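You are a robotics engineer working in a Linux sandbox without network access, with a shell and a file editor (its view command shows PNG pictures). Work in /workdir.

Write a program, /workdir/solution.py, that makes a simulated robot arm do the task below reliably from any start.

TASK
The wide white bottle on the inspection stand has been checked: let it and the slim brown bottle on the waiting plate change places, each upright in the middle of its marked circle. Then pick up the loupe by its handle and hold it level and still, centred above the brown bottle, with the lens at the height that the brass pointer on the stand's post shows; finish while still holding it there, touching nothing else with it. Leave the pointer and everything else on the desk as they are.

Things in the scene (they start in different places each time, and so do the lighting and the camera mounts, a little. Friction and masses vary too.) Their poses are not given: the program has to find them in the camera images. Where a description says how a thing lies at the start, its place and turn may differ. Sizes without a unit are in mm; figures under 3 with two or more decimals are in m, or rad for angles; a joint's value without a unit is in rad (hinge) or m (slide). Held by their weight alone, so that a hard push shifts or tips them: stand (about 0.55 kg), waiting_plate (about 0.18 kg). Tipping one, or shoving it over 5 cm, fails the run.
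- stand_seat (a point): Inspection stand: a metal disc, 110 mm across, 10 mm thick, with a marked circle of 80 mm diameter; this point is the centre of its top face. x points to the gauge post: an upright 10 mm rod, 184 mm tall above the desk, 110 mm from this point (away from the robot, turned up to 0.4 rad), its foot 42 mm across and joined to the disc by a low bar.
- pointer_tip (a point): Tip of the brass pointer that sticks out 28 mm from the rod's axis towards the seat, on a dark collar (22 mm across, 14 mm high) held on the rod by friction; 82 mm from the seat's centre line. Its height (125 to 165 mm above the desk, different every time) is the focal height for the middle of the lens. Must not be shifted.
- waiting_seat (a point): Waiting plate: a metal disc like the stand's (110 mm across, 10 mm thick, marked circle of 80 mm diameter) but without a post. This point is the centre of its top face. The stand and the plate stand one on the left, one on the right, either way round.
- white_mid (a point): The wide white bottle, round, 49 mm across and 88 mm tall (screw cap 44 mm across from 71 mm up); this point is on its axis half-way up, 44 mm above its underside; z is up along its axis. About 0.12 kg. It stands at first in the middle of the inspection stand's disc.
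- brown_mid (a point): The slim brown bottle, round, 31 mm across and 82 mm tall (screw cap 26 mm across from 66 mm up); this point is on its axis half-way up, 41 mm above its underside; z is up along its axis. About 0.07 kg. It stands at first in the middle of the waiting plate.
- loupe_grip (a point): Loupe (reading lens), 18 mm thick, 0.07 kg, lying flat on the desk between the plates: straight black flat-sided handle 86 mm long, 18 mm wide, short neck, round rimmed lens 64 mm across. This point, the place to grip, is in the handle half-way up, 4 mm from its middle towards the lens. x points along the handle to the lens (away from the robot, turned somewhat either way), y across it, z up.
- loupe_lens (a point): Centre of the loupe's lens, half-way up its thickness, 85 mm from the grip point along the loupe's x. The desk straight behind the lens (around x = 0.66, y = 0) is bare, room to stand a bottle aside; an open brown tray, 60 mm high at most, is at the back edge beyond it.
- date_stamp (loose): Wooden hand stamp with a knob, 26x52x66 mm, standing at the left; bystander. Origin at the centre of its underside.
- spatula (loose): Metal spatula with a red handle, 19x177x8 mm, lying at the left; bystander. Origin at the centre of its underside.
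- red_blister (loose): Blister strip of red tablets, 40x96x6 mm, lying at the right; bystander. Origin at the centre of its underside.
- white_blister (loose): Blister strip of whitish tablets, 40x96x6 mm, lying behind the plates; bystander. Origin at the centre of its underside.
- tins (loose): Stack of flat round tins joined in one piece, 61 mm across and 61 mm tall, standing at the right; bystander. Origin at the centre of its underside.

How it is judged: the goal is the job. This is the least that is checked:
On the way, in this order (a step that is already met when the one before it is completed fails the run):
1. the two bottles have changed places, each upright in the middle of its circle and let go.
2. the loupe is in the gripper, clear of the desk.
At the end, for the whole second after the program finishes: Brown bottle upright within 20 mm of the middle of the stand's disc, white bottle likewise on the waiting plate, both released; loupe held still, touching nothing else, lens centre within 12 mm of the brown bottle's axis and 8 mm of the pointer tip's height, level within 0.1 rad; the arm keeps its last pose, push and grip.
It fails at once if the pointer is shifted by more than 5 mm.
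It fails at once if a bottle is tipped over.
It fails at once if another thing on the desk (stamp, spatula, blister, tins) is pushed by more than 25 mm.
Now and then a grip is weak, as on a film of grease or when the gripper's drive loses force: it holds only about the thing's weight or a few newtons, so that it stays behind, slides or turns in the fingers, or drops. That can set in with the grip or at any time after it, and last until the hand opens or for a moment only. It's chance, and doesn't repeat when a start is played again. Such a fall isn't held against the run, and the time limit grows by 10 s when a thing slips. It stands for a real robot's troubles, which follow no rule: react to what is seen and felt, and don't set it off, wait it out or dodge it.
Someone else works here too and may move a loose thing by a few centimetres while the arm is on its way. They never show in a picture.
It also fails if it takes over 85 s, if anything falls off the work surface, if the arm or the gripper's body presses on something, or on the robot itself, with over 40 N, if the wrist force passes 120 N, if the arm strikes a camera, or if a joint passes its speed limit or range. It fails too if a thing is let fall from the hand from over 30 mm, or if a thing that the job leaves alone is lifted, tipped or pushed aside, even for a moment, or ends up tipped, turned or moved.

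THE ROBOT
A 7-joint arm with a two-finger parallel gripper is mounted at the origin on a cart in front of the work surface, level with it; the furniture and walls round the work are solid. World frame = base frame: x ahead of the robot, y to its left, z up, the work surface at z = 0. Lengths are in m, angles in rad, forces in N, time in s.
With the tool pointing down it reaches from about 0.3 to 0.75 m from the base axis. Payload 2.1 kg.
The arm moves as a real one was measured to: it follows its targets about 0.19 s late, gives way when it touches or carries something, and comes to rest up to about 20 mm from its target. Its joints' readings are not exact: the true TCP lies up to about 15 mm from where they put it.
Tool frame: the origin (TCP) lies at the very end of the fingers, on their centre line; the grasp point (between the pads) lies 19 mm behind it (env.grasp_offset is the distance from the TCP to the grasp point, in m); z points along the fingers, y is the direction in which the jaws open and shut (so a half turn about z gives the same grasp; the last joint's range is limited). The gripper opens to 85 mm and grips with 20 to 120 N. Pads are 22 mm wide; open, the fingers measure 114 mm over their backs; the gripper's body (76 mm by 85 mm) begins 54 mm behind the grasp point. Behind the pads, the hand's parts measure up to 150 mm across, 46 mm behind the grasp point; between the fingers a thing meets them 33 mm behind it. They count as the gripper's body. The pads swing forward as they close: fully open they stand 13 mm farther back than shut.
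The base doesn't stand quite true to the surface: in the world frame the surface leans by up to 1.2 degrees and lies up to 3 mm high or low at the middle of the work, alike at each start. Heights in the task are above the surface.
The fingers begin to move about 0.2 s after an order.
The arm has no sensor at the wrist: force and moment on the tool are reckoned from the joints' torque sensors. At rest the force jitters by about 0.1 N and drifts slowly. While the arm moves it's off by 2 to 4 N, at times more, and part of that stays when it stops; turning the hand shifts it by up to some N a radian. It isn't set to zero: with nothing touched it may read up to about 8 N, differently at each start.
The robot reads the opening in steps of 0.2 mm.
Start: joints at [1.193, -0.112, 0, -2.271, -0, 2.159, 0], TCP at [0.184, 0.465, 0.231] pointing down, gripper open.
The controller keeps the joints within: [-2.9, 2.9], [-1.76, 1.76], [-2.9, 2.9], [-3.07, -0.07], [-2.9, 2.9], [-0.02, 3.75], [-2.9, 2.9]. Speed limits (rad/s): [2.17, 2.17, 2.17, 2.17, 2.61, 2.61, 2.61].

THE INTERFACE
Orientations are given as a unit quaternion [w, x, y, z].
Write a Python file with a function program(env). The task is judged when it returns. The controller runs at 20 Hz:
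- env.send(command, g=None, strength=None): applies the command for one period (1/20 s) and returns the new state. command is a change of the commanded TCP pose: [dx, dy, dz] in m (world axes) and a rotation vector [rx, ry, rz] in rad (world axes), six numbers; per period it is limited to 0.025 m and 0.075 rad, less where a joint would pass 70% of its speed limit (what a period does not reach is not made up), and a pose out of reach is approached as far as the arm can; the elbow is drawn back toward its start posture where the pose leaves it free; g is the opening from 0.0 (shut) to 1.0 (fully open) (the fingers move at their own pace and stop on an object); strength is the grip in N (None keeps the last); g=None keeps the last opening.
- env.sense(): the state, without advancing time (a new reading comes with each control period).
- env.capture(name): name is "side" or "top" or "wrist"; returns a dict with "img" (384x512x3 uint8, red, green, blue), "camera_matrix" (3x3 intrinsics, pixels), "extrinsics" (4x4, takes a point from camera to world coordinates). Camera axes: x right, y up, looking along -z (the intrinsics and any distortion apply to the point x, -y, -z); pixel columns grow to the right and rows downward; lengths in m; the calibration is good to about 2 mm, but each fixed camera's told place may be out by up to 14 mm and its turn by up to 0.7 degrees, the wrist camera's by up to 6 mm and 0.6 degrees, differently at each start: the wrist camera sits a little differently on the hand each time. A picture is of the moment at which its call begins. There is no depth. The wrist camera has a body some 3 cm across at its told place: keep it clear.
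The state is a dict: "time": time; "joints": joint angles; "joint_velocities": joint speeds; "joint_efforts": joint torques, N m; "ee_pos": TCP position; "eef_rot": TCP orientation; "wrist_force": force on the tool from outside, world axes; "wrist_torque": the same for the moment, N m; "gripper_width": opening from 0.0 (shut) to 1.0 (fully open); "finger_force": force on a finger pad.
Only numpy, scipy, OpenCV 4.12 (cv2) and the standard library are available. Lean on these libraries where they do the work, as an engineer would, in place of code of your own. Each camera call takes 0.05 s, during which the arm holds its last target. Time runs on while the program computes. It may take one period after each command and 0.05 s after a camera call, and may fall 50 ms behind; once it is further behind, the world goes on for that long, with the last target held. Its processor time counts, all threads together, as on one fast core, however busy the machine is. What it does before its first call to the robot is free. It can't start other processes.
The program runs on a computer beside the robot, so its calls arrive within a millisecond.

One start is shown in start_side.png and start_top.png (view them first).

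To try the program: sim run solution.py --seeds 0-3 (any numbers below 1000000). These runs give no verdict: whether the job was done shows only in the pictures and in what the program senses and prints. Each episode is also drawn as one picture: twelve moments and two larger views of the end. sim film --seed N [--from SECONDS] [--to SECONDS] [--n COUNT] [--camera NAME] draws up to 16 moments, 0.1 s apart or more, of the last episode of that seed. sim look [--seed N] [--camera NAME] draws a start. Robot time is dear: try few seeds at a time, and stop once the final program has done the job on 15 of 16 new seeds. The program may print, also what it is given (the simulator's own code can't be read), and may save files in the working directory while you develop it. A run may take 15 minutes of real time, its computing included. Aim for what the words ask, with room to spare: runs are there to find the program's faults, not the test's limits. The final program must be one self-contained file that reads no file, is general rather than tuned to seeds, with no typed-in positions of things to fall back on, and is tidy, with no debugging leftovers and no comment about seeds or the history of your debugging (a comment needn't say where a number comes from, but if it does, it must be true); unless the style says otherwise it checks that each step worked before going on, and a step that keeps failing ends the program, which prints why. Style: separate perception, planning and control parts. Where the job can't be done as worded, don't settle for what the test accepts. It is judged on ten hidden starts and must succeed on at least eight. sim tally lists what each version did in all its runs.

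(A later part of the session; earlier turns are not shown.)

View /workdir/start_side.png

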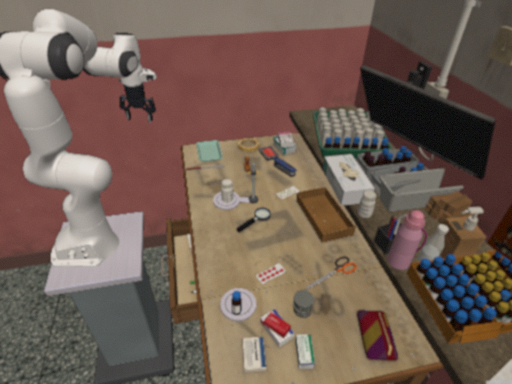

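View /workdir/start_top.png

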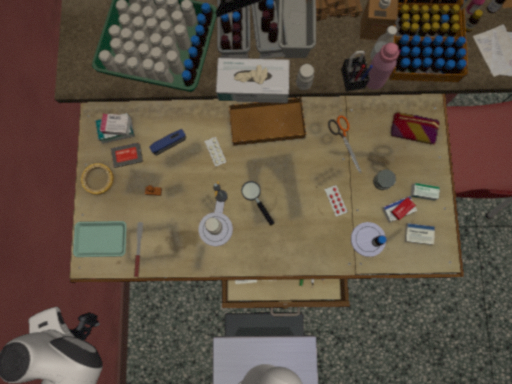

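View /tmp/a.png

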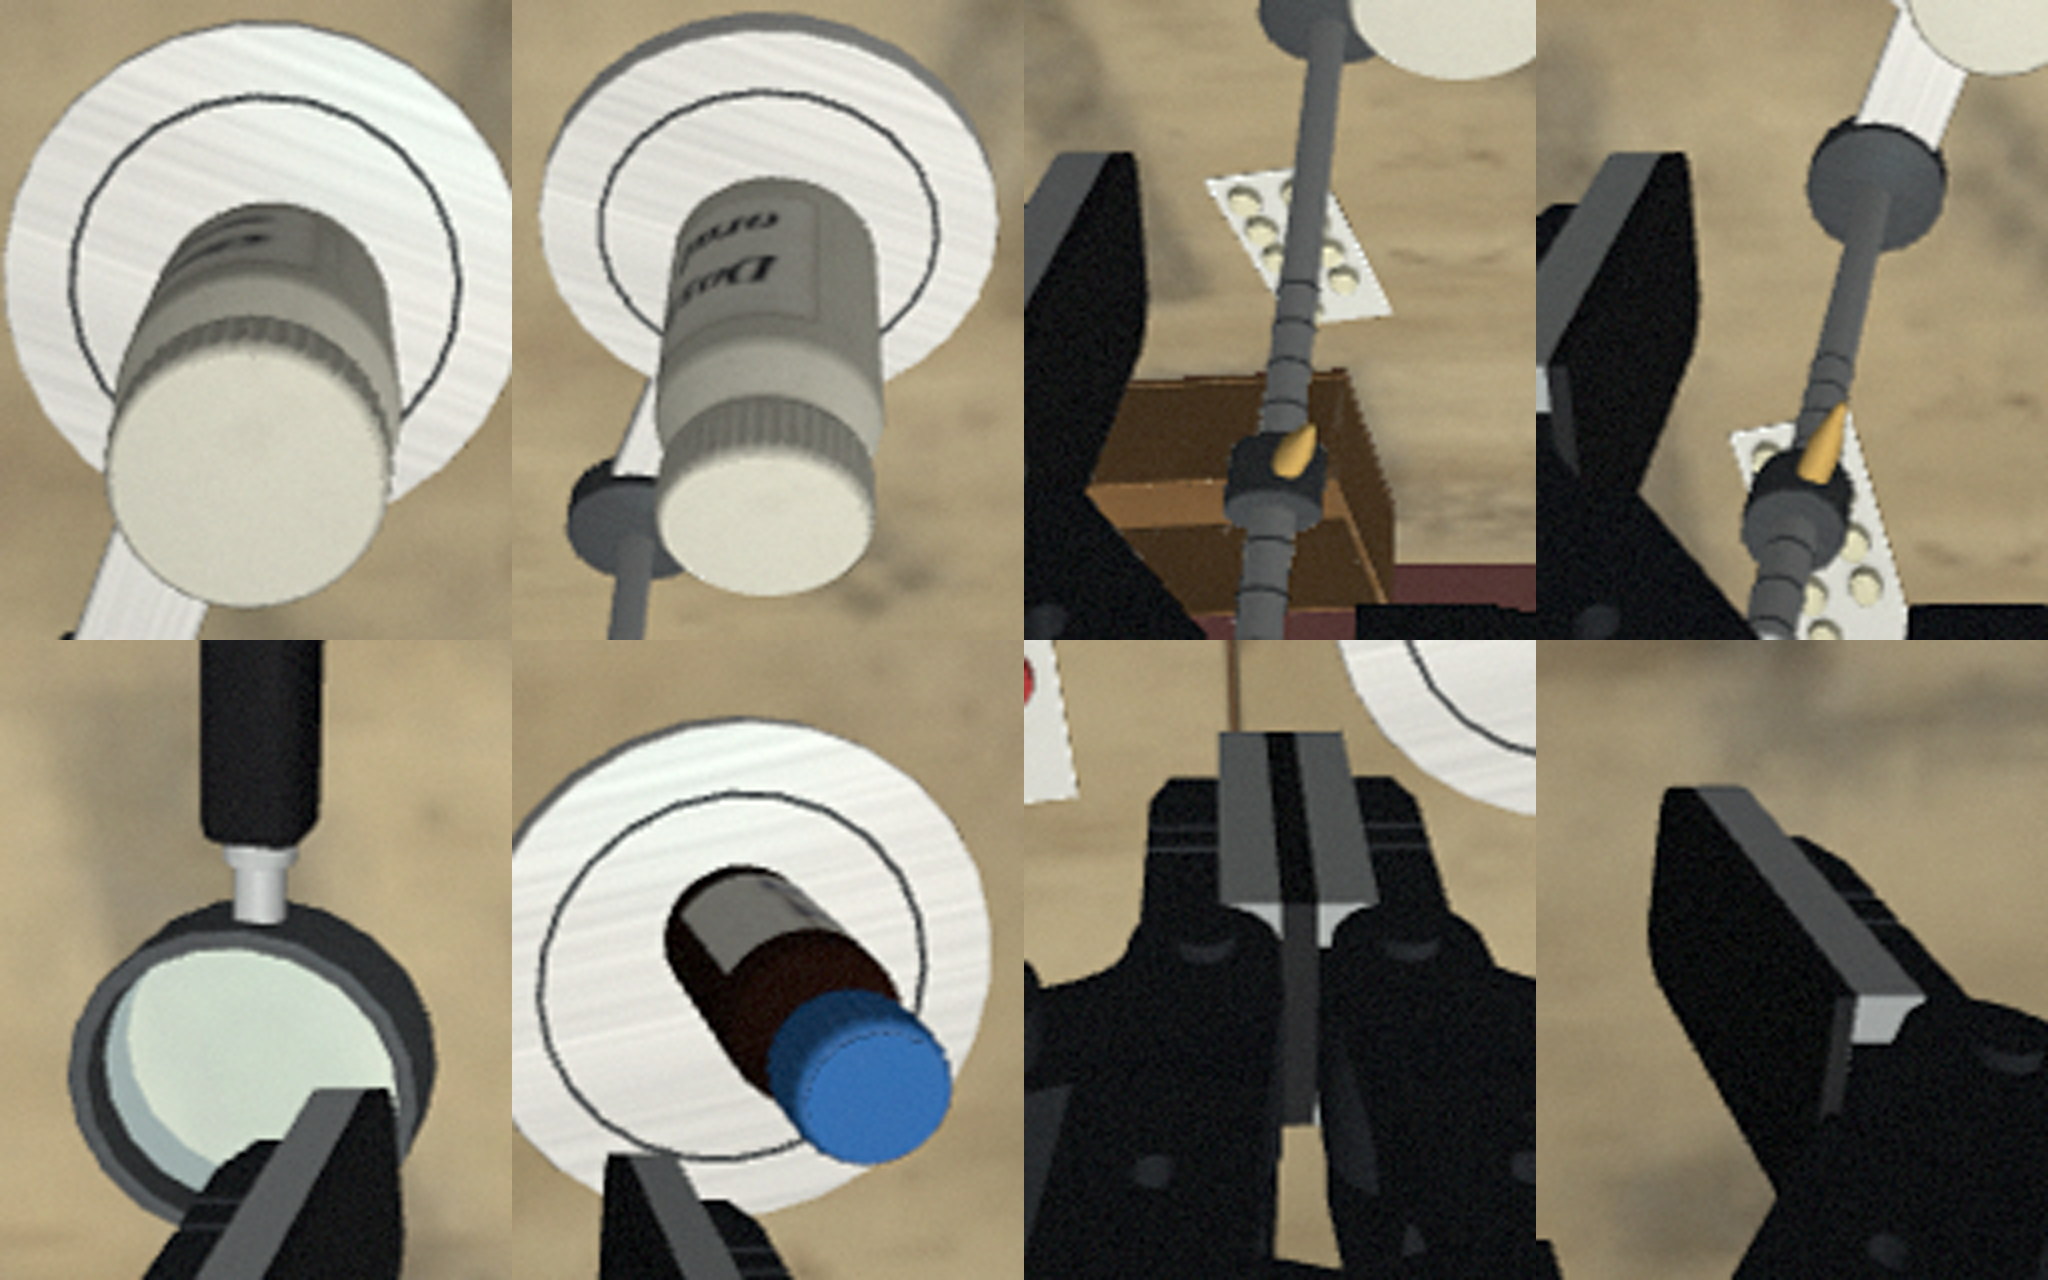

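```bash
cd /workdir; rm data/top_*; cat > dev/grab.py <<'E'
import pickle,glob
def program(env):
    d={n:env.capture(n) for n in ['top','side','wrist']}; d['state']=env.sense()
    pickle.dump(d,open('data/start_%s.pkl'%abs(hash(d['top']['extrinsics'].tobytes())),'wb'))
E
sim run dev/grab.py --seeds 0-19 | tail -3; ls -tr data; cat > dev/rect.py <<'E'
import pickle,cv2,numpy as np,glob,os
from scipy.spatial.transform import Rotation as Rot
np.set_printoptions(precision=4,suppress=True,linewidth=200)
out=[]
for f in sorted(glob.glob('data/start_*.pkl'),key=os.path.getmtime):
    d=pickle.load(open(f,'rb'));c=d['top'];K=c['camera_matrix'];E=np.linalg.inv(c['extrinsics'])
    X,Y=np.meshgrid(np.arange(.8,.26,-.0025),np.arange(.5,-.5,-.0025),indexing='ij')
    P=np.stack([X,Y,0*X+.005],-1)@E[:3,:3].T+E[:3,3]
    u=K[0,0]*P[...,0]/-P[...,2]+K[0,2];v=K[1,1]*P[...,1]/P[...,2]+K[1,2]
    out.append(cv2.remap(c['img'],u.astype('f'),v.astype('f'),cv2.INTER_CUBIC)[...,::-1])
    s=d['state'];T=np.eye(4);T[:3,:3]=Rot.from_quat(s['eef_rot'],scalar_first=True).as_matrix();T[:3,3]=s['ee_pos']
    M=np.linalg.inv(T)@d['wrist']['extrinsics'];print(M[:3,3],Rot.from_matrix(M[:3,:3]).as_rotvec(),d['wrist']['camera_matrix'][:2].ravel(),c['extrinsics'][:3,3])
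cv2.imwrite('/tmp/a.png',np.vstack([np.hstack(out[i*4:i*4+4]) for i in range(5)]))
E
python3 dev/rect.py
```

View /tmp/a.png

```text
seed 19: ran (1.45 s)
  peaks (forces smoothed over 0.04 s; joint_speed as a share of its limit): {'wrist_N': 0.04, 'joint_speed': 0.0}
20 run
probe2.pkl
start_1857405730434074081.pkl
start_798236576337412674.pkl
start_4707738210041669357.pkl
start_6008738472150005026.pkl
start_6132235744876449398.pkl
start_6695368312378986738.pkl
start_7248944500367863553.pkl
start_6647645132293348005.pkl
start_3739851788022621818.pkl
start_4871065619644082000.pkl
start_306551593773195077.pkl
start_2525693341285039338.pkl
start_7048321991150226314.pkl
start_5640985737066987006.pkl
start_7174241357219674781.pkl
start_1598037560084249528.pkl
start_7552303827646295312.pkl
start_1109139231302254930.pkl
start_2259222146868634121.pkl
start_8288046784534775882.pkl
[-0.072   0.0056 -0.1428] [ 2.0669 -2.0672 -0.2992] [352.2751   0.     258.2074   0.     352.2751 192.2987] [0.3316 0.0302 1.4068]
[-0.072   0.0056 -0.1428] [ 2.0669 -2.0672 -0.2992] [352.2751   0.     258.2074   0.     352.2751 192.2987] [0.3146 0.011  1.4335]
[-0.072   0.0056 -0.1428] [ 2.067  -2.0671 -0.2992] [352.2751   0.     258.2074   0.     352.2751 192.2987] [0.329  0.0111 1.4268]
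[-0.072   0.0056 -0.1428] [ 2.0669 -2.0672 -0.2992] [352.2751   0.     258.2074   0.     352.2751 192.2987] [0.3216 0.0226 1.3958]
[-0.0721  0.0056 -0.1428] [ 2.067  -2.0671 -0.2992] [352.2751   0.     258.2074   0.     352.2751 192.2987] [0.3251 0.0206 1.3889]
[-0.072   0.0056 -0.1428] [ 2.0669 -2.0671 -0.2993] [352.2751   0.     258.2074   0.     352.2751 192.2987] [0.3008 0.0186 1.4225]
[-0.0721  0.0056 -0.1428] [ 2.0669 -2.0672 -0.2992] [352.2751   0.     258.2074   0.     352.2751 192.2987] [0.3203 0.0286 1.3935]
[-0.072   0.0056 -0.1428] [ 2.0669 -2.0671 -0.2993] [352.2751   0.     258.2074   0.     352.2751 192.2987] [0.3052 0.0026 1.4254]
[-0.072   0.0056 -0.1428] [ 2.0669 -2.0672 -0.2992] [352.2751   0.     258.2074   0.     352.2751 192.2987] [0.3009 0.0215 1.4215]
[-0.072   0.0056 -0.1428] [ 2.067  -2.0672 -0.2992] [352.2751   0.     258.2074   0.     352.2751 192.2987] [0.3027 0.0181 1.4258]
[-0.072   0.0056 -0.1428] [ 2.0669 -2.0671 -0.2992] [352.2751   0.     258.2074   0.     352.2751 192.2987] [0.3154 0.0097 1.4277]
[-0.072   0.0056 -0.1429] [ 2.0668 -2.0672 -0.2992] [352.2751   0.     258.2074   0.     352.2751 192.2987] [0.2989 0.0167 1.3969]
[-0.072   0.0056 -0.1428] [ 2.0669 -2.0672 -0.2992] [352.2751   0.     258.2074   0.     352.2751 192.2987] [0.3031 0.011  1.4251]
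[-0.072   0.0056 -0.1428] [ 2.0669 -2.0672 -0.2992] [352.2751   0.     258.2074   0.     352.2751 192.2987] [0.3269 0.0063 1.4088]
[-0.072   0.0056 -0.1428] [ 2.0669 -2.0672 -0.2992] [352.2751   0.     258.2074   0.     352.2751 192.2987] [0.3009 0.0212 1.3978]
[-0.072   0.0056 -0.1428] [ 2.0669 -2.0671 -0.2992] [352.2751   0.     258.2074   0.     352.2751 192.2987] [0.3104 0.0008 1.3989]
[-0.072   0.0056 -0.1428] [ 2.0669 -2.0672 -0.2992] [352.2751   0.     258.2074   0.     352.2751 192.2987] [0.2925 0.0121 1.4292]
[-0.072   0.0056 -0.1428] [ 2.067  -2.0671 -0.2992] [352.2751   0.     258.2074   0.     352.2751 192.2987] [0.3184 0.0294 1.393 ]
[-0.072   0.0056 -0.1429] [ 2.0669 -2.0671 -0.2992] [352.2751   0.     258.2074   0.     352.2751 192.2987] [0.2989 0.0056 1.4144]
[-0.072   0.0056 -0.1428] [ 2.0669 -2.0671 -0.2992] [352.2751   0.     258.2074   0.     352.2751 192.2987] [0.3112 0.0137 1.4215]
```

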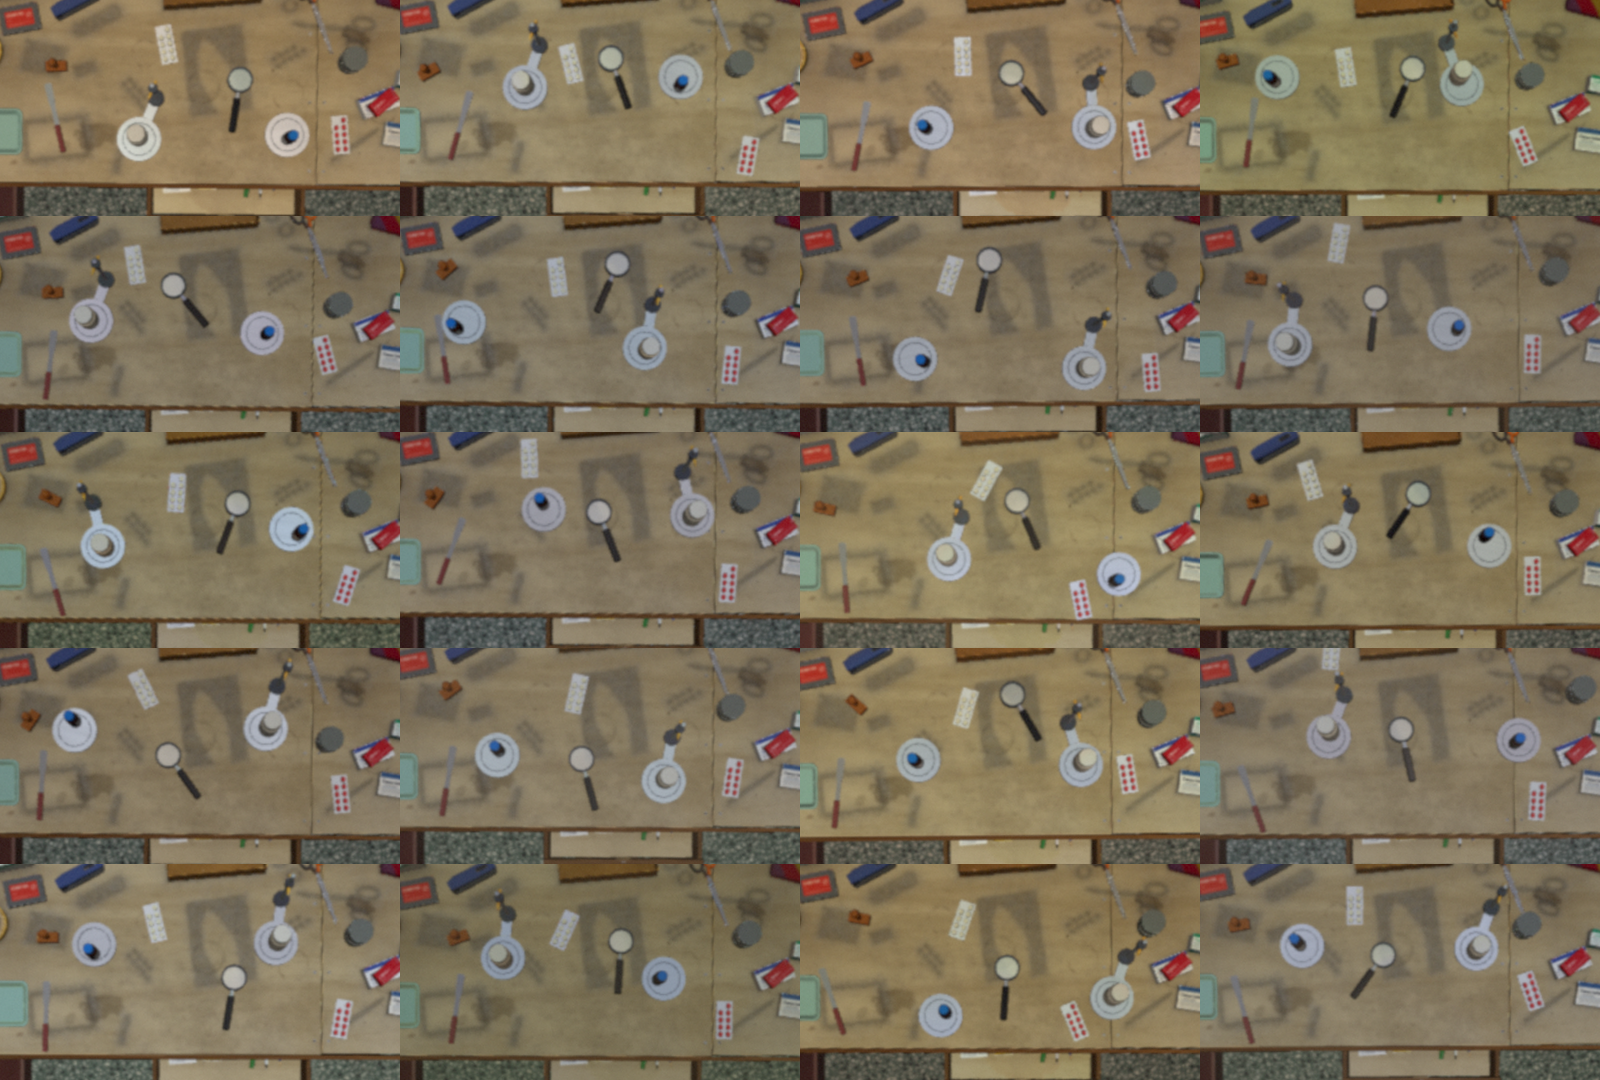

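```bash
cd /workdir; cat > dev/p0_head.py <<'E'
"""Swap two bottles between their discs, then hold a loupe over the brown one at the pointer's height.

Perception  finds things roughly in the top picture, then fits their outlines in the wrist picture.
Planning    picks a parking place and routes that keep the hand clear of the post and the bottles.
Control     follows smooth references, trims the arm's sag and sets things down by touch.
Job         runs the steps, checks each one and repeats those that failed.

Poses are 4x4 matrices, in metres, in the world frame as the arm's own readings give it.
"""
from collections import deque
from dataclasses import dataclass
from functools import cached_property

import cv2
import numpy as np
from scipy.spatial.transform import Rotation

cv2.setNumThreads(1)

# ----------------------------------------------------------------------------------------------
# Sizes of things
# ----------------------------------------------------------------------------------------------

DISC_RADIUS, DISC_THICKNESS, RING_RADIUS = 0.055, 0.010, 0.040
POST_OFFSET, POST_RADIUS, POST_TOP, FOOT_RADIUS = 0.110, 0.005, 0.174, 0.021  # from the seat
COLLAR_RADIUS, COLLAR_HEIGHT, POINTER_LENGTH = 0.011, 0.014, 0.028
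POINTER_RANGE = (0.115, 0.155)  # above the seat
HANDLE_ENDS, LOUPE_HALF, LENS_OFFSET, LENS_RADIUS = (-0.047, 0.039), 0.009, 0.085, 0.032
MAX_OPENING, PAD_HALF_WIDTH = 0.085, 0.011


@dataclass(frozen=True)
class BottleShape:
    name: str
    radius: float
    shoulder: float  # where the straight part of the body ends
    cap_radius: float
    cap_start: float
    height: float


WHITE = BottleShape("white bottle", 0.0245, 0.058, 0.022, 0.071, 0.088)
BROWN = BottleShape("brown bottle", 0.0155, 0.050, 0.013, 0.066, 0.082)


class Failure(Exception):
    """A step could not be done; the message says why."""


# ----------------------------------------------------------------------------------------------
# Geometry
# ----------------------------------------------------------------------------------------------

def make_pose(position, rotvec=(0, 0, 0)):
    pose = np.eye(4)
    pose[:3, :3] = cv2.Rodrigues(np.asarray(rotvec, float))[0]
    pose[:3, 3] = position
    return pose


def upright(position, yaw=0.0):
    return make_pose(position, (0, 0, yaw))


def hand_pose(position, yaw, tilt=0.0):
    """The tool pointing down with its x along `yaw`, its fingers tipped forward by `tilt`."""
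    return upright(position, yaw) @ make_pose((0, 0, 0), (0, -tilt, 0)) @ np.diag([1.0, -1, -1, 1])


def shifted(pose, offset):
    return make_pose(offset) @ pose


def transform(pose, points):
    return np.asarray(points) @ pose[:3, :3].T + pose[:3, 3]


def yaw_of(pose):
    return np.arctan2(pose[1, 0], pose[0, 0])


def tilt_of(pose):
    return np.arccos(min(1.0, abs(pose[2, 2])))


def difference(goal, pose):
    """The shift and the turn (world axes) that take `pose` to `goal`, as six numbers."""
    turn = Rotation.from_matrix(goal[:3, :3] @ pose[:3, :3].T).as_rotvec()
    return np.r_[goal[:3, 3] - pose[:3, 3], turn]


def advanced(pose, change):
    """The inverse of `difference`: the pose shifted, and turned about its own origin."""
    result = make_pose(pose[:3, 3] + change[:3], change[3:])
    result[:3, :3] = result[:3, :3] @ pose[:3, :3]
    return result


def flat_distance(a, b):
    return np.hypot(*(a[:2, 3] - b[:2, 3]))


def pad_setback(opening):
    """How far the swinging pads' ends stand behind the TCP at an opening."""
    return 0.013 * max(0.0, ((opening - 0.012) / (MAX_OPENING - 0.012))) ** 2


E
cat > dev/p1_perc.py <<'E'
# ----------------------------------------------------------------------------------------------
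# Perception: outlines
#
# An outline is a function of the eye's position in the thing's own frame. It returns one row per
# sample of the edges seen from there: the point, the edge's direction, and the kind of edge.
# Seen from the eye, a thing lies to the left of its edges' direction.
# ----------------------------------------------------------------------------------------------

ANY, DARK_INSIDE, BRIGHT_INSIDE, DARK_LINE = 0, 1, -1, 2


def line_edge(start, end, kind, count):
    start, end = np.asarray(start, float), np.asarray(end, float)
    points = start + np.outer((np.arange(count) + 0.5) / count, end - start)
    direction = (end - start) / np.linalg.norm(end - start)
    return np.c_[points, np.tile(direction, (count, 1)), np.full(count, kind)]


def arc_edge(centre, radius, kind, count, middle=0.0, half_span=np.pi):
    angle = middle + half_span * ((2 * np.arange(count) + 1) / count - 1)
    cos, sin, zero = np.cos(angle), np.sin(angle), np.zeros(count)
    return np.c_[centre + radius * np.c_[cos, sin, zero], -sin, cos, zero, np.full(count, kind)]


def cylinder_edges(eye, x, radius, bottom, top, kind, counts):
    """Silhouette of an upright cylinder at (x, 0); `counts` is for (base, each side, top)."""
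    towards = np.arctan2(eye[1], eye[0] - x)
    half = np.arccos(min(1.0, radius / np.hypot(eye[0] - x, eye[1])))
    edges = [arc_edge((x, 0, top), radius, kind, counts[2], towards + np.pi, np.pi - half)]
    if half > 0.2:
        edges.append(arc_edge((x, 0, bottom), radius, kind, counts[0], towards, half))
        for angle, ends in ((towards + half, (bottom, top)), (towards - half, (top, bottom))):
            xy = x + radius * np.cos(angle), radius * np.sin(angle)
            edges.append(line_edge((*xy, ends[0]), (*xy, ends[1]), kind, counts[1]))
    return np.vstack(edges)


def not_behind(edges, eye, x, radius, bottom, top):
    """The samples that an upright cylinder at (x, 0) does not hide."""
    points, ray = edges[:, :3], eye - edges[:, :3]
    offset = points[:, :2] - (x, 0)
    nearest = -np.sum(offset * ray[:, :2], 1) / np.sum(ray[:, :2] ** 2, 1)
    along = np.clip(nearest, np.maximum(0, (bottom - points[:, 2]) / ray[:, 2]), (top - points[:, 2]) / ray[:, 2])
    miss = np.linalg.norm(offset + along[:, None] * ray[:, :2], axis=1)
    return edges[(miss > radius) | (points[:, 2] >= top)]


def disc_outline(eye):
    """Origin at the centre of the top face."""
    return np.vstack([arc_edge((0, 0, 0), DISC_RADIUS, BRIGHT_INSIDE, 60),
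                      arc_edge((0, 0, 0), RING_RADIUS, DARK_LINE, 48)])


def stand_outline(eye):
    """Origin at the seat, x towards the post."""
    rod = cylinder_edges(eye, POST_OFFSET, POST_RADIUS, 0.02, POST_TOP, ANY, (0, 24, 10))
    foot = cylinder_edges(eye, POST_OFFSET, FOOT_RADIUS, -DISC_THICKNESS, 0.002, DARK_INSIDE, (0, 2, 14))
    return np.vstack([disc_outline(eye), rod, foot])


def pointer_outline(eye):
    """Origin on the post's axis at the pointer's height, x as for the stand."""
    half = COLLAR_HEIGHT / 2
    collar = cylinder_edges(eye, 0, COLLAR_RADIUS, -half, half, ANY, (14, 6, 14))
    rim = arc_edge((0, 0, half), COLLAR_RADIUS, BRIGHT_INSIDE, 14, np.arctan2(eye[1], eye[0]), 1.3)
    return np.vstack([not_behind(collar, eye, 0, POST_RADIUS + 0.001, half, 0.05), rim])


def bottle_outline(shape):
    """Origin at the centre of the underside."""
    def outline(eye):
        rounding = 0.001
        top = shape.height - rounding
        body = cylinder_edges(eye, 0, shape.radius, rounding, shape.shoulder, ANY, (24, 12, 0))
        cap = cylinder_edges(eye, 0, shape.cap_radius, shape.cap_start, top, ANY, (12, 3, 28))
        rim = arc_edge((0, 0, top), shape.cap_radius - rounding / 2, BRIGHT_INSIDE, 12,
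                       np.arctan2(eye[1], eye[0]), 1.0)
        return np.vstack([not_behind(body, eye, 0, shape.cap_radius, shape.cap_start, top), cap, rim])
    return outline


def handle_outline(eye):
    """Origin at the loupe's grip point, x towards the lens."""
    rounding = 0.003

    def grazing(eye_along, face, side):
        """Where a ray from the eye grazes the rounded face that looks towards `side`."""
        level = LOUPE_HALF - rounding
        centre = np.array([face - side * rounding, -level if side * (eye_along - face) > 0 else level])
        ray = np.array([eye_along, eye[2]]) - centre
        return centre + side * rounding * np.array([ray[1], -ray[0]]) / np.linalg.norm(ray)

    back, front = HANDLE_ENDS[0] + 0.004, HANDLE_ENDS[1] - 0.004
    left, right = grazing(eye[1], LOUPE_HALF, 1), grazing(eye[1], -LOUPE_HALF, -1)
    x, z = grazing(eye[0], HANDLE_ENDS[0], -1)
    return np.vstack([line_edge((front, *left), (back, *left), DARK_INSIDE, 24),
                      line_edge((back, *right), (front, *right), DARK_INSIDE, 24),
                      line_edge((x, 0.005, z), (x, -0.005, z), DARK_INSIDE, 10)])


def loupe_outline(eye):
    rim = cylinder_edges(eye, LENS_OFFSET, LENS_RADIUS, -LOUPE_HALF, LOUPE_HALF, DARK_INSIDE, (20, 1, 24))
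    beside_neck = (np.abs(rim[:, 1]) > 0.008) | (rim[:, 0] > LENS_OFFSET)
    return np.vstack([handle_outline(eye), rim[beside_neck]])


def open_pads_outline(eye):
    """The inner faces and the ends of the fully open pads, in the tool frame."""
    end, edges = -pad_setback(MAX_OPENING), []
    for side in (1, -1):
        y = side * MAX_OPENING / 2
        corners = [(-PAD_HALF_WIDTH, y + side * 0.006, end), (-PAD_HALF_WIDTH, y, end),
                   (PAD_HALF_WIDTH, y, end), (PAD_HALF_WIDTH, y, end - 0.025)][::-side]
        edges += [line_edge(a, b, DARK_INSIDE, 10) for a, b in zip(corners, corners[1:])]
    return np.vstack(edges)


# ----------------------------------------------------------------------------------------------
# Perception: fitting an outline to a picture
# ----------------------------------------------------------------------------------------------

@dataclass
class Fit:
    pose: np.ndarray
    quality: float  # share of the visible samples that lie on an edge in the picture


class View:
    """One picture, with the pose of its camera and the regions in it that are known to be hidden."""

    def __init__(self, shot, camera):
        self.image = shot["img"]
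        self.intrinsics = shot["camera_matrix"]
        self.camera = camera
        self.hidden = np.zeros(self.image.shape[:2], np.uint8)

    def project(self, points):
        local = (np.asarray(points) - self.camera[:3, 3]) @ self.camera[:3, :3]
        k = self.intrinsics
        return local[..., :2] / -local[..., 2:] * (k[0, 0], -k[1, 1]) + k[:2, 2]

    def hide(self, points):
        """Ignore from now on what lies behind the convex hull of these points."""
        cv2.fillConvexPoly(self.hidden, cv2.convexHull(np.int32(np.round(self.project(points)))), 1)

    def sees(self, pixels):
        height, width = self.hidden.shape
        inside = np.all((pixels > 3) & (pixels < (width - 4, height - 4)), axis=-1)
        inside[inside] = self.hidden[tuple(np.int32(pixels[inside]).T[::-1])] == 0
        return inside

    @cached_property
    def smooth(self):
        return cv2.GaussianBlur(np.float32(self.image), (5, 5), 0.7)

    @cached_property
    def edge_field(self):
        """Edge directions as doubled angles, evened out in strength and spread over a few pixels."""
        grey = self.smooth @ np.float32([0.2, 0.3, 0.5])
        gx, gy = (cv2.Sobel(grey, cv2.CV_32F, *order, scale=1 / 8) for order in ((1, 0), (0, 1)))
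        weight = (self.hidden == 0) / (gx * gx + gy * gy + 16)
        return cv2.GaussianBlur(np.dstack([(gx * gx - gy * gy) * weight, 2 * gx * gy * weight]), (0, 0), 2.0)

    def samples(self, outline, pose):
        """World points, pixels, outward normals in the picture and kinds of an outline's samples."""
        edges = outline(transform(np.linalg.inv(pose), self.camera[:3, 3]))
        points = transform(pose, edges[:, :3])
        pixels = self.project(points)
        along = self.project(points + 1e-4 * edges[:, 3:6] @ pose[:3, :3].T) - pixels
        normals = along[:, ::-1] * (-1, 1) / np.linalg.norm(along, axis=1, keepdims=True)
        return points, pixels, normals, edges[:, 6]

    def edge_offsets(self, pixels, normals, kinds, reach):
        """Distance along each normal to the likeliest edge of its kind; NaN where there is none."""
        steps = np.arange(-reach - 1.5, reach + 1.6, 0.5)
        grid = np.float32(pixels[:, None] + steps[:, None] * normals[:, None])
        colour = cv2.remap(self.smooth, grid, None, cv2.INTER_LINEAR, borderMode=cv2.BORDER_REPLICATE)
        grey = colour @ np.float32([0.2, 0.3, 0.5])
        kinds = kinds[:, None]
        response = np.select(
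            [kinds == ANY, kinds == DARK_LINE],
            [np.sqrt(np.mean((colour[:, 3:-1] - colour[:, 1:-3]) ** 2, axis=2)),
             grey[:, 4:] + grey[:, :-4] - 2 * grey[:, 2:-2]],
            kinds * (grey[:, 3:-1] - grey[:, 1:-3]))
        before, middle, after = response[:, :-2], response[:, 1:-1], response[:, 2:]
        steps = steps[3:-3]
        peak = (middle > 3.0) & (middle >= before) & (middle > after)
        score = peak * middle / (np.abs(middle) + 10) * np.exp(-0.5 * (steps / reach) ** 2)
        best = np.arange(len(pixels)), np.argmax(score, axis=1)
        bend = np.minimum(before[best] + after[best] - 2 * middle[best], -1e-6)
        return np.where(peak[best], steps[best[1]] + 0.25 * (before[best] - after[best]) / bend, np.nan)

    def fit(self, outline, pose, freedom, reaches=(6, 3, 2)):
        """Robust fit of a pose; `freedom` is its expected error along and about its own axes."""
        freedom, total, quality = np.asarray(freedom, float), np.zeros(6), 0.0
        for reach in reaches:
            points, pixels, normals, kinds = self.samples(outline, pose)
            seen = self.sees(pixels)
            if seen.sum() < 16:
                return Fit(pose, 0.0)
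            offsets = self.edge_offsets(pixels[seen], normals[seen], kinds[seen], reach)
            found = np.flatnonzero(seen)[np.isfinite(offsets)]
            offsets = offsets[np.isfinite(offsets)]
            axes = pose[:3, :3].T[:, None]
            motions = np.concatenate([np.broadcast_to(axes, (3, len(found), 3)),
                                      np.cross(axes, points[found] - pose[:3, 3])])
            flow = (self.project(points[found] + 1e-5 * motions) - pixels[found]) / 1e-5
            jacobian = np.sum(flow * normals[found], axis=2).T * freedom
            step = np.zeros(6)
            for scale in np.linspace(reach, reach / 4, 5):
                weighted = jacobian.T / (1 + ((offsets - jacobian @ step) / scale) ** 2) ** 2
                step = np.linalg.solve(weighted @ jacobian + np.eye(6), weighted @ offsets - total)
            total += step
            pose = pose @ make_pose((step * freedom)[:3], (step * freedom)[3:])
            quality = np.sum(np.abs(offsets - jacobian @ step) < 1.0) / seen.sum()
        return Fit(pose, quality)

    def search(self, outline, poses, shifts, freedom, tries=3):
        """Score every pose at every shift, fit from the few best places and return the best fit."""
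        scores = []
        for pose in poses:
            points, _, normals, _ = (a[::2] for a in self.samples(outline, pose))
            field = cv2.remap(self.edge_field, np.float32(self.project(points + shifts[:, None])),
                              None, cv2.INTER_NEAREST)
            nx, ny = normals.T
            scores.append(field[..., 0] @ (nx * nx - ny * ny) + field[..., 1] @ (2 * nx * ny))
        which, scores = np.argmax(scores, axis=0), np.max(scores, axis=0)
        fits = []
        for _ in range(tries):
            best = np.argmax(scores)
            fits.append(self.fit(outline, shifted(poses[which[best]], shifts[best]), freedom, (6, 4, 3, 2)))
            scores[np.linalg.norm(shifts - shifts[best], axis=1) < 0.007] = -np.inf
        return max(fits, key=lambda fit: fit.quality)


def flat_shifts(radius, step=0.004):
    x, y = np.meshgrid(*2 * [np.arange(-radius, radius + step / 2, step)])
    return np.c_[x.ravel(), y.ravel(), np.zeros(x.size)][np.hypot(x, y).ravel() <= radius]


# ----------------------------------------------------------------------------------------------
# Perception: the top camera's overview
# ----------------------------------------------------------------------------------------------

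class Overview:
    """The top picture resampled to a plan of the desk within the arm's reach (rows x, columns y)."""

    CELL = 0.004
    ORIGIN = np.array([0.26, -0.50])
    SHAPE = (140, 251)

    def __init__(self, shot):
        view = View(shot, shot["extrinsics"])
        self.xy = self.ORIGIN + self.CELL * np.indices(self.SHAPE).transpose(1, 2, 0)
        points = np.dstack([self.xy, np.full(self.SHAPE, DISC_THICKNESS)])
        self.plan = np.log(cv2.remap(view.smooth, np.float32(view.project(points)), None, cv2.INTER_LINEAR) + 10)
        self.plan -= np.median(self.plan, axis=(0, 1))
        self.x, self.y = self.CELL * (np.indices((65, 65)) - 32)

    def contrast(self, image, inside, outside):
        """At every cell, the mean of the image over one template less that over the other."""
        return cv2.filter2D(image, -1, np.float32(inside / inside.sum() - outside / outside.sum()))

    def discs(self):
        """Rough poses of the stand and the waiting plate."""
        radius = np.hypot(self.x, self.y)
        face, around = (radius > 0.030) & (radius < 0.052), (radius > 0.059) & (radius < 0.068)
        blue = np.ascontiguousarray(self.plan[..., 2])
        sector = np.floor(np.arctan2(self.y, self.x) / (np.pi / 3)) % 6
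        score = np.sort([self.contrast(blue, face & (sector == k), around & (sector == k))
                         for k in range(6)], axis=0)[:3].mean(axis=0)
        centres = []
        for _ in range(2):
            cell = np.unravel_index(np.argmax(score), self.SHAPE)
            if score[cell] < 0.12:
                raise Failure("the top camera does not show two discs")
            centres.append(self.xy[cell])
            score[np.linalg.norm(self.xy - self.xy[cell], axis=2) < 2 * DISC_RADIUS] = -np.inf

        def post_evidence(centre):
            """How much darker the foot is than the bar that leads to it, at the best turn."""
            yaws = np.linspace(-0.7, 0.7, 57)
            along = np.c_[np.cos(yaws), np.sin(yaws)]
            bar, foot = (cv2.remap(image, np.float32((centre + d * along - self.ORIGIN)[None, :, ::-1] / self.CELL),
                                   None, cv2.INTER_LINEAR)[0]
                         for image, d in ((cv2.blur(blue, (3, 3)), 0.072),
                                          (cv2.blur(self.plan[..., 0], (7, 7)), POST_OFFSET)))
            evidence = np.minimum(bar, -foot) + 0.2 * (bar - foot)
            return evidence.max(), yaws[np.argmax(evidence)], centre

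        (_, _, plate), (_, yaw, stand) = sorted(map(post_evidence, centres), key=lambda e: e[0])
        return upright((*stand, DISC_THICKNESS), yaw), upright((*plate, DISC_THICKNESS))

    def loupe(self, yaws):
        """Rough pose of the loupe: a dark handle that leads to a dark rim round a bright lens."""
        grey = self.plan.mean(axis=2)
        radius = np.hypot(self.x, self.y)
        rim = np.abs(radius - 0.030) < 0.003
        lens = np.minimum(self.contrast(grey, radius < 0.022, rim),
                          self.contrast(grey, np.abs(radius - 0.040) < 0.003, rim))
        scores = []
        for yaw in yaws:
            along = self.x * np.cos(yaw) + self.y * np.sin(yaw) + LENS_OFFSET
            across = np.abs(self.y * np.cos(yaw) - self.x * np.sin(yaw))
            length = (along > HANDLE_ENDS[0]) & (along < HANDLE_ENDS[1])
            handle = self.contrast(grey, length & (np.abs(across - 0.018) < 0.004), length & (across < 0.007))
            scores.append(np.minimum(2 * lens, handle) + 0.3 * handle * (lens > 0))
        turn, *cell = np.unravel_index(np.argmax(scores), np.shape(scores))
        self.dbg = np.max(scores)
        if np.max(scores) < 0.2:
            raise Failure("the top camera does not show the loupe")
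        return upright((*self.xy[tuple(cell)], LOUPE_HALF), yaws[turn]) @ make_pose((-LENS_OFFSET, 0, 0))

    def clutter(self):
        """Cells whose colour is not the desk's; stains and joints in the wood pass as desk."""
        red, green, blue = cv2.split(self.plan)
        grey = self.plan.mean(axis=2)
        odd = (np.abs(red - green) > 0.10) | (blue - green > 0.17) | (blue - green < -0.15) | (grey < -0.42)
        return cv2.morphologyEx(np.uint8(odd), cv2.MORPH_OPEN, np.ones((2, 2))) > 0


E
cat > dev/t_top.py <<'E'
import pickle,glob,os,time
exec(open('dev/p0_head.py').read()+open('dev/p1_perc.py').read())
np.set_printoptions(precision=3,suppress=True,linewidth=200)
out=[]
for f in sorted(glob.glob('data/start_*.pkl'),key=os.path.getmtime):
    d=pickle.load(open(f,'rb'));t=time.process_time()
    o=Overview(d['top']);s,p=o.discs();l=o.loupe(np.arange(-np.pi,np.pi,.1));c=o.clutter()
    print(s[:2,3],round(yaw_of(s),2),p[:2,3],l[:2,3],round(yaw_of(l),2),o.dbg,time.process_time()-t)
    im=np.uint8(np.clip(np.exp(o.plan)*130,0,255));im[c]=im[c]//2+np.uint8([100,0,100])
    im=cv2.resize(im,None,fx=2,fy=2)
    px=lambda P:tuple(int(v) for v in ((P[:2]-o.ORIGIN)/o.CELL*2+.5)[::-1])
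    cv2.line(im,px(s[:3,3]),px(transform(s,(.11,0,0))),(0,255,0));cv2.circle(im,px(s[:3,3]),27,(0,255,0));cv2.circle(im,px(p[:3,3]),27,(0,0,255));cv2.line(im,px(l[:3,3]),px(transform(l,(.085,0,0))),(255,255,0))
    out.append(im[::-1,::-1,::-1])
cv2.imwrite('/tmp/a.png',np.vstack([np.hstack(out[i*4:i*4+4]) for i in range(5)]))
E
python3 dev/t_top.py
```

View /tmp/a.png

```text
[0.456 0.152] -0.42 [ 0.464 -0.216] [ 0.221 -0.248] -0.24 0.4705545 0.8424807719999998
[0.584 0.188] -0.32 [ 0.604 -0.2  ] [0.233 0.444] -0.24 0.4806496 0.7188389020000003
[ 0.484 -0.232] 0.07 [0.484 0.172] [ 0.22 -0.26] -0.34 0.52036583 0.679501857
[ 0.592 -0.152] 0.35 [0.608 0.308] [ 0.212 -0.224] -0.34 0.4705699 0.8121421280000001
[0.54  0.272] -0.35 [ 0.508 -0.156] [ 0.212 -0.232] -0.34 0.48698834 0.875074058
[ 0.468 -0.112] -0.15 [0.532 0.344] [ 0.22 -0.24] -0.34 0.57499063 0.7170326019999997
[ 0.42  -0.208] -0.22 [0.444 0.208] [ 0.224 -0.248] -0.34 0.5805726 0.6752258290000004
[0.48  0.276] -0.1 [ 0.52  -0.124] [0.314 0.488] -1.74 0.41573068 0.5686663979999995
[0.516 0.244] 0.22 [ 0.556 -0.228] [ 0.216 -0.252] -0.34 0.53523254 0.5442765180000002
[ 0.592 -0.228] 0.22 [0.608 0.14 ] [ 0.233 -0.248] -0.24 0.55555487 0.5720276200000001
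[0.484 0.128] -0.32 [ 0.444 -0.296] [ 0.22  -0.236] -0.34 0.40449888 0.5616531489999996
[0.516 0.164] -0.4 [ 0.52 -0.22] [ 0.612 -0.039] 2.06 0.44481888 0.5535862169999994
[ 0.6   -0.164] -0.25 [0.596 0.316] [ 0.22  -0.232] -0.34 0.5253108 0.528382886000001
[ 0.468 -0.16 ] -0.15 [0.536 0.256] [ 0.237 -0.244] -0.24 0.45213252 0.5208627420000003
[ 0.512 -0.2  ] 0.3 [0.52  0.204] [ 0.22  -0.232] -0.34 0.55421853 0.5524585959999992
[0.58 0.18] -0.38 [ 0.568 -0.296] [ 0.224 -0.24 ] -0.34 0.40557405 0.5973204890000012
[ 0.604 -0.188] -0.12 [0.596 0.268] [ 0.212 -0.256] -0.34 0.48206595 0.5160574999999987
[0.564 0.244] -0.12 [ 0.516 -0.16 ] [0.306 0.512] -1.74 0.34557438 0.539402406999999
[ 0.468 -0.28 ] -0.32 [0.424 0.148] [ 0.225 -0.24 ] -0.24 0.50604117 0.5711138200000008
[ 0.588 -0.192] -0.3 [0.596 0.244] [ 0.229 -0.236] -0.24 0.54272926 0.6032946639999999
```

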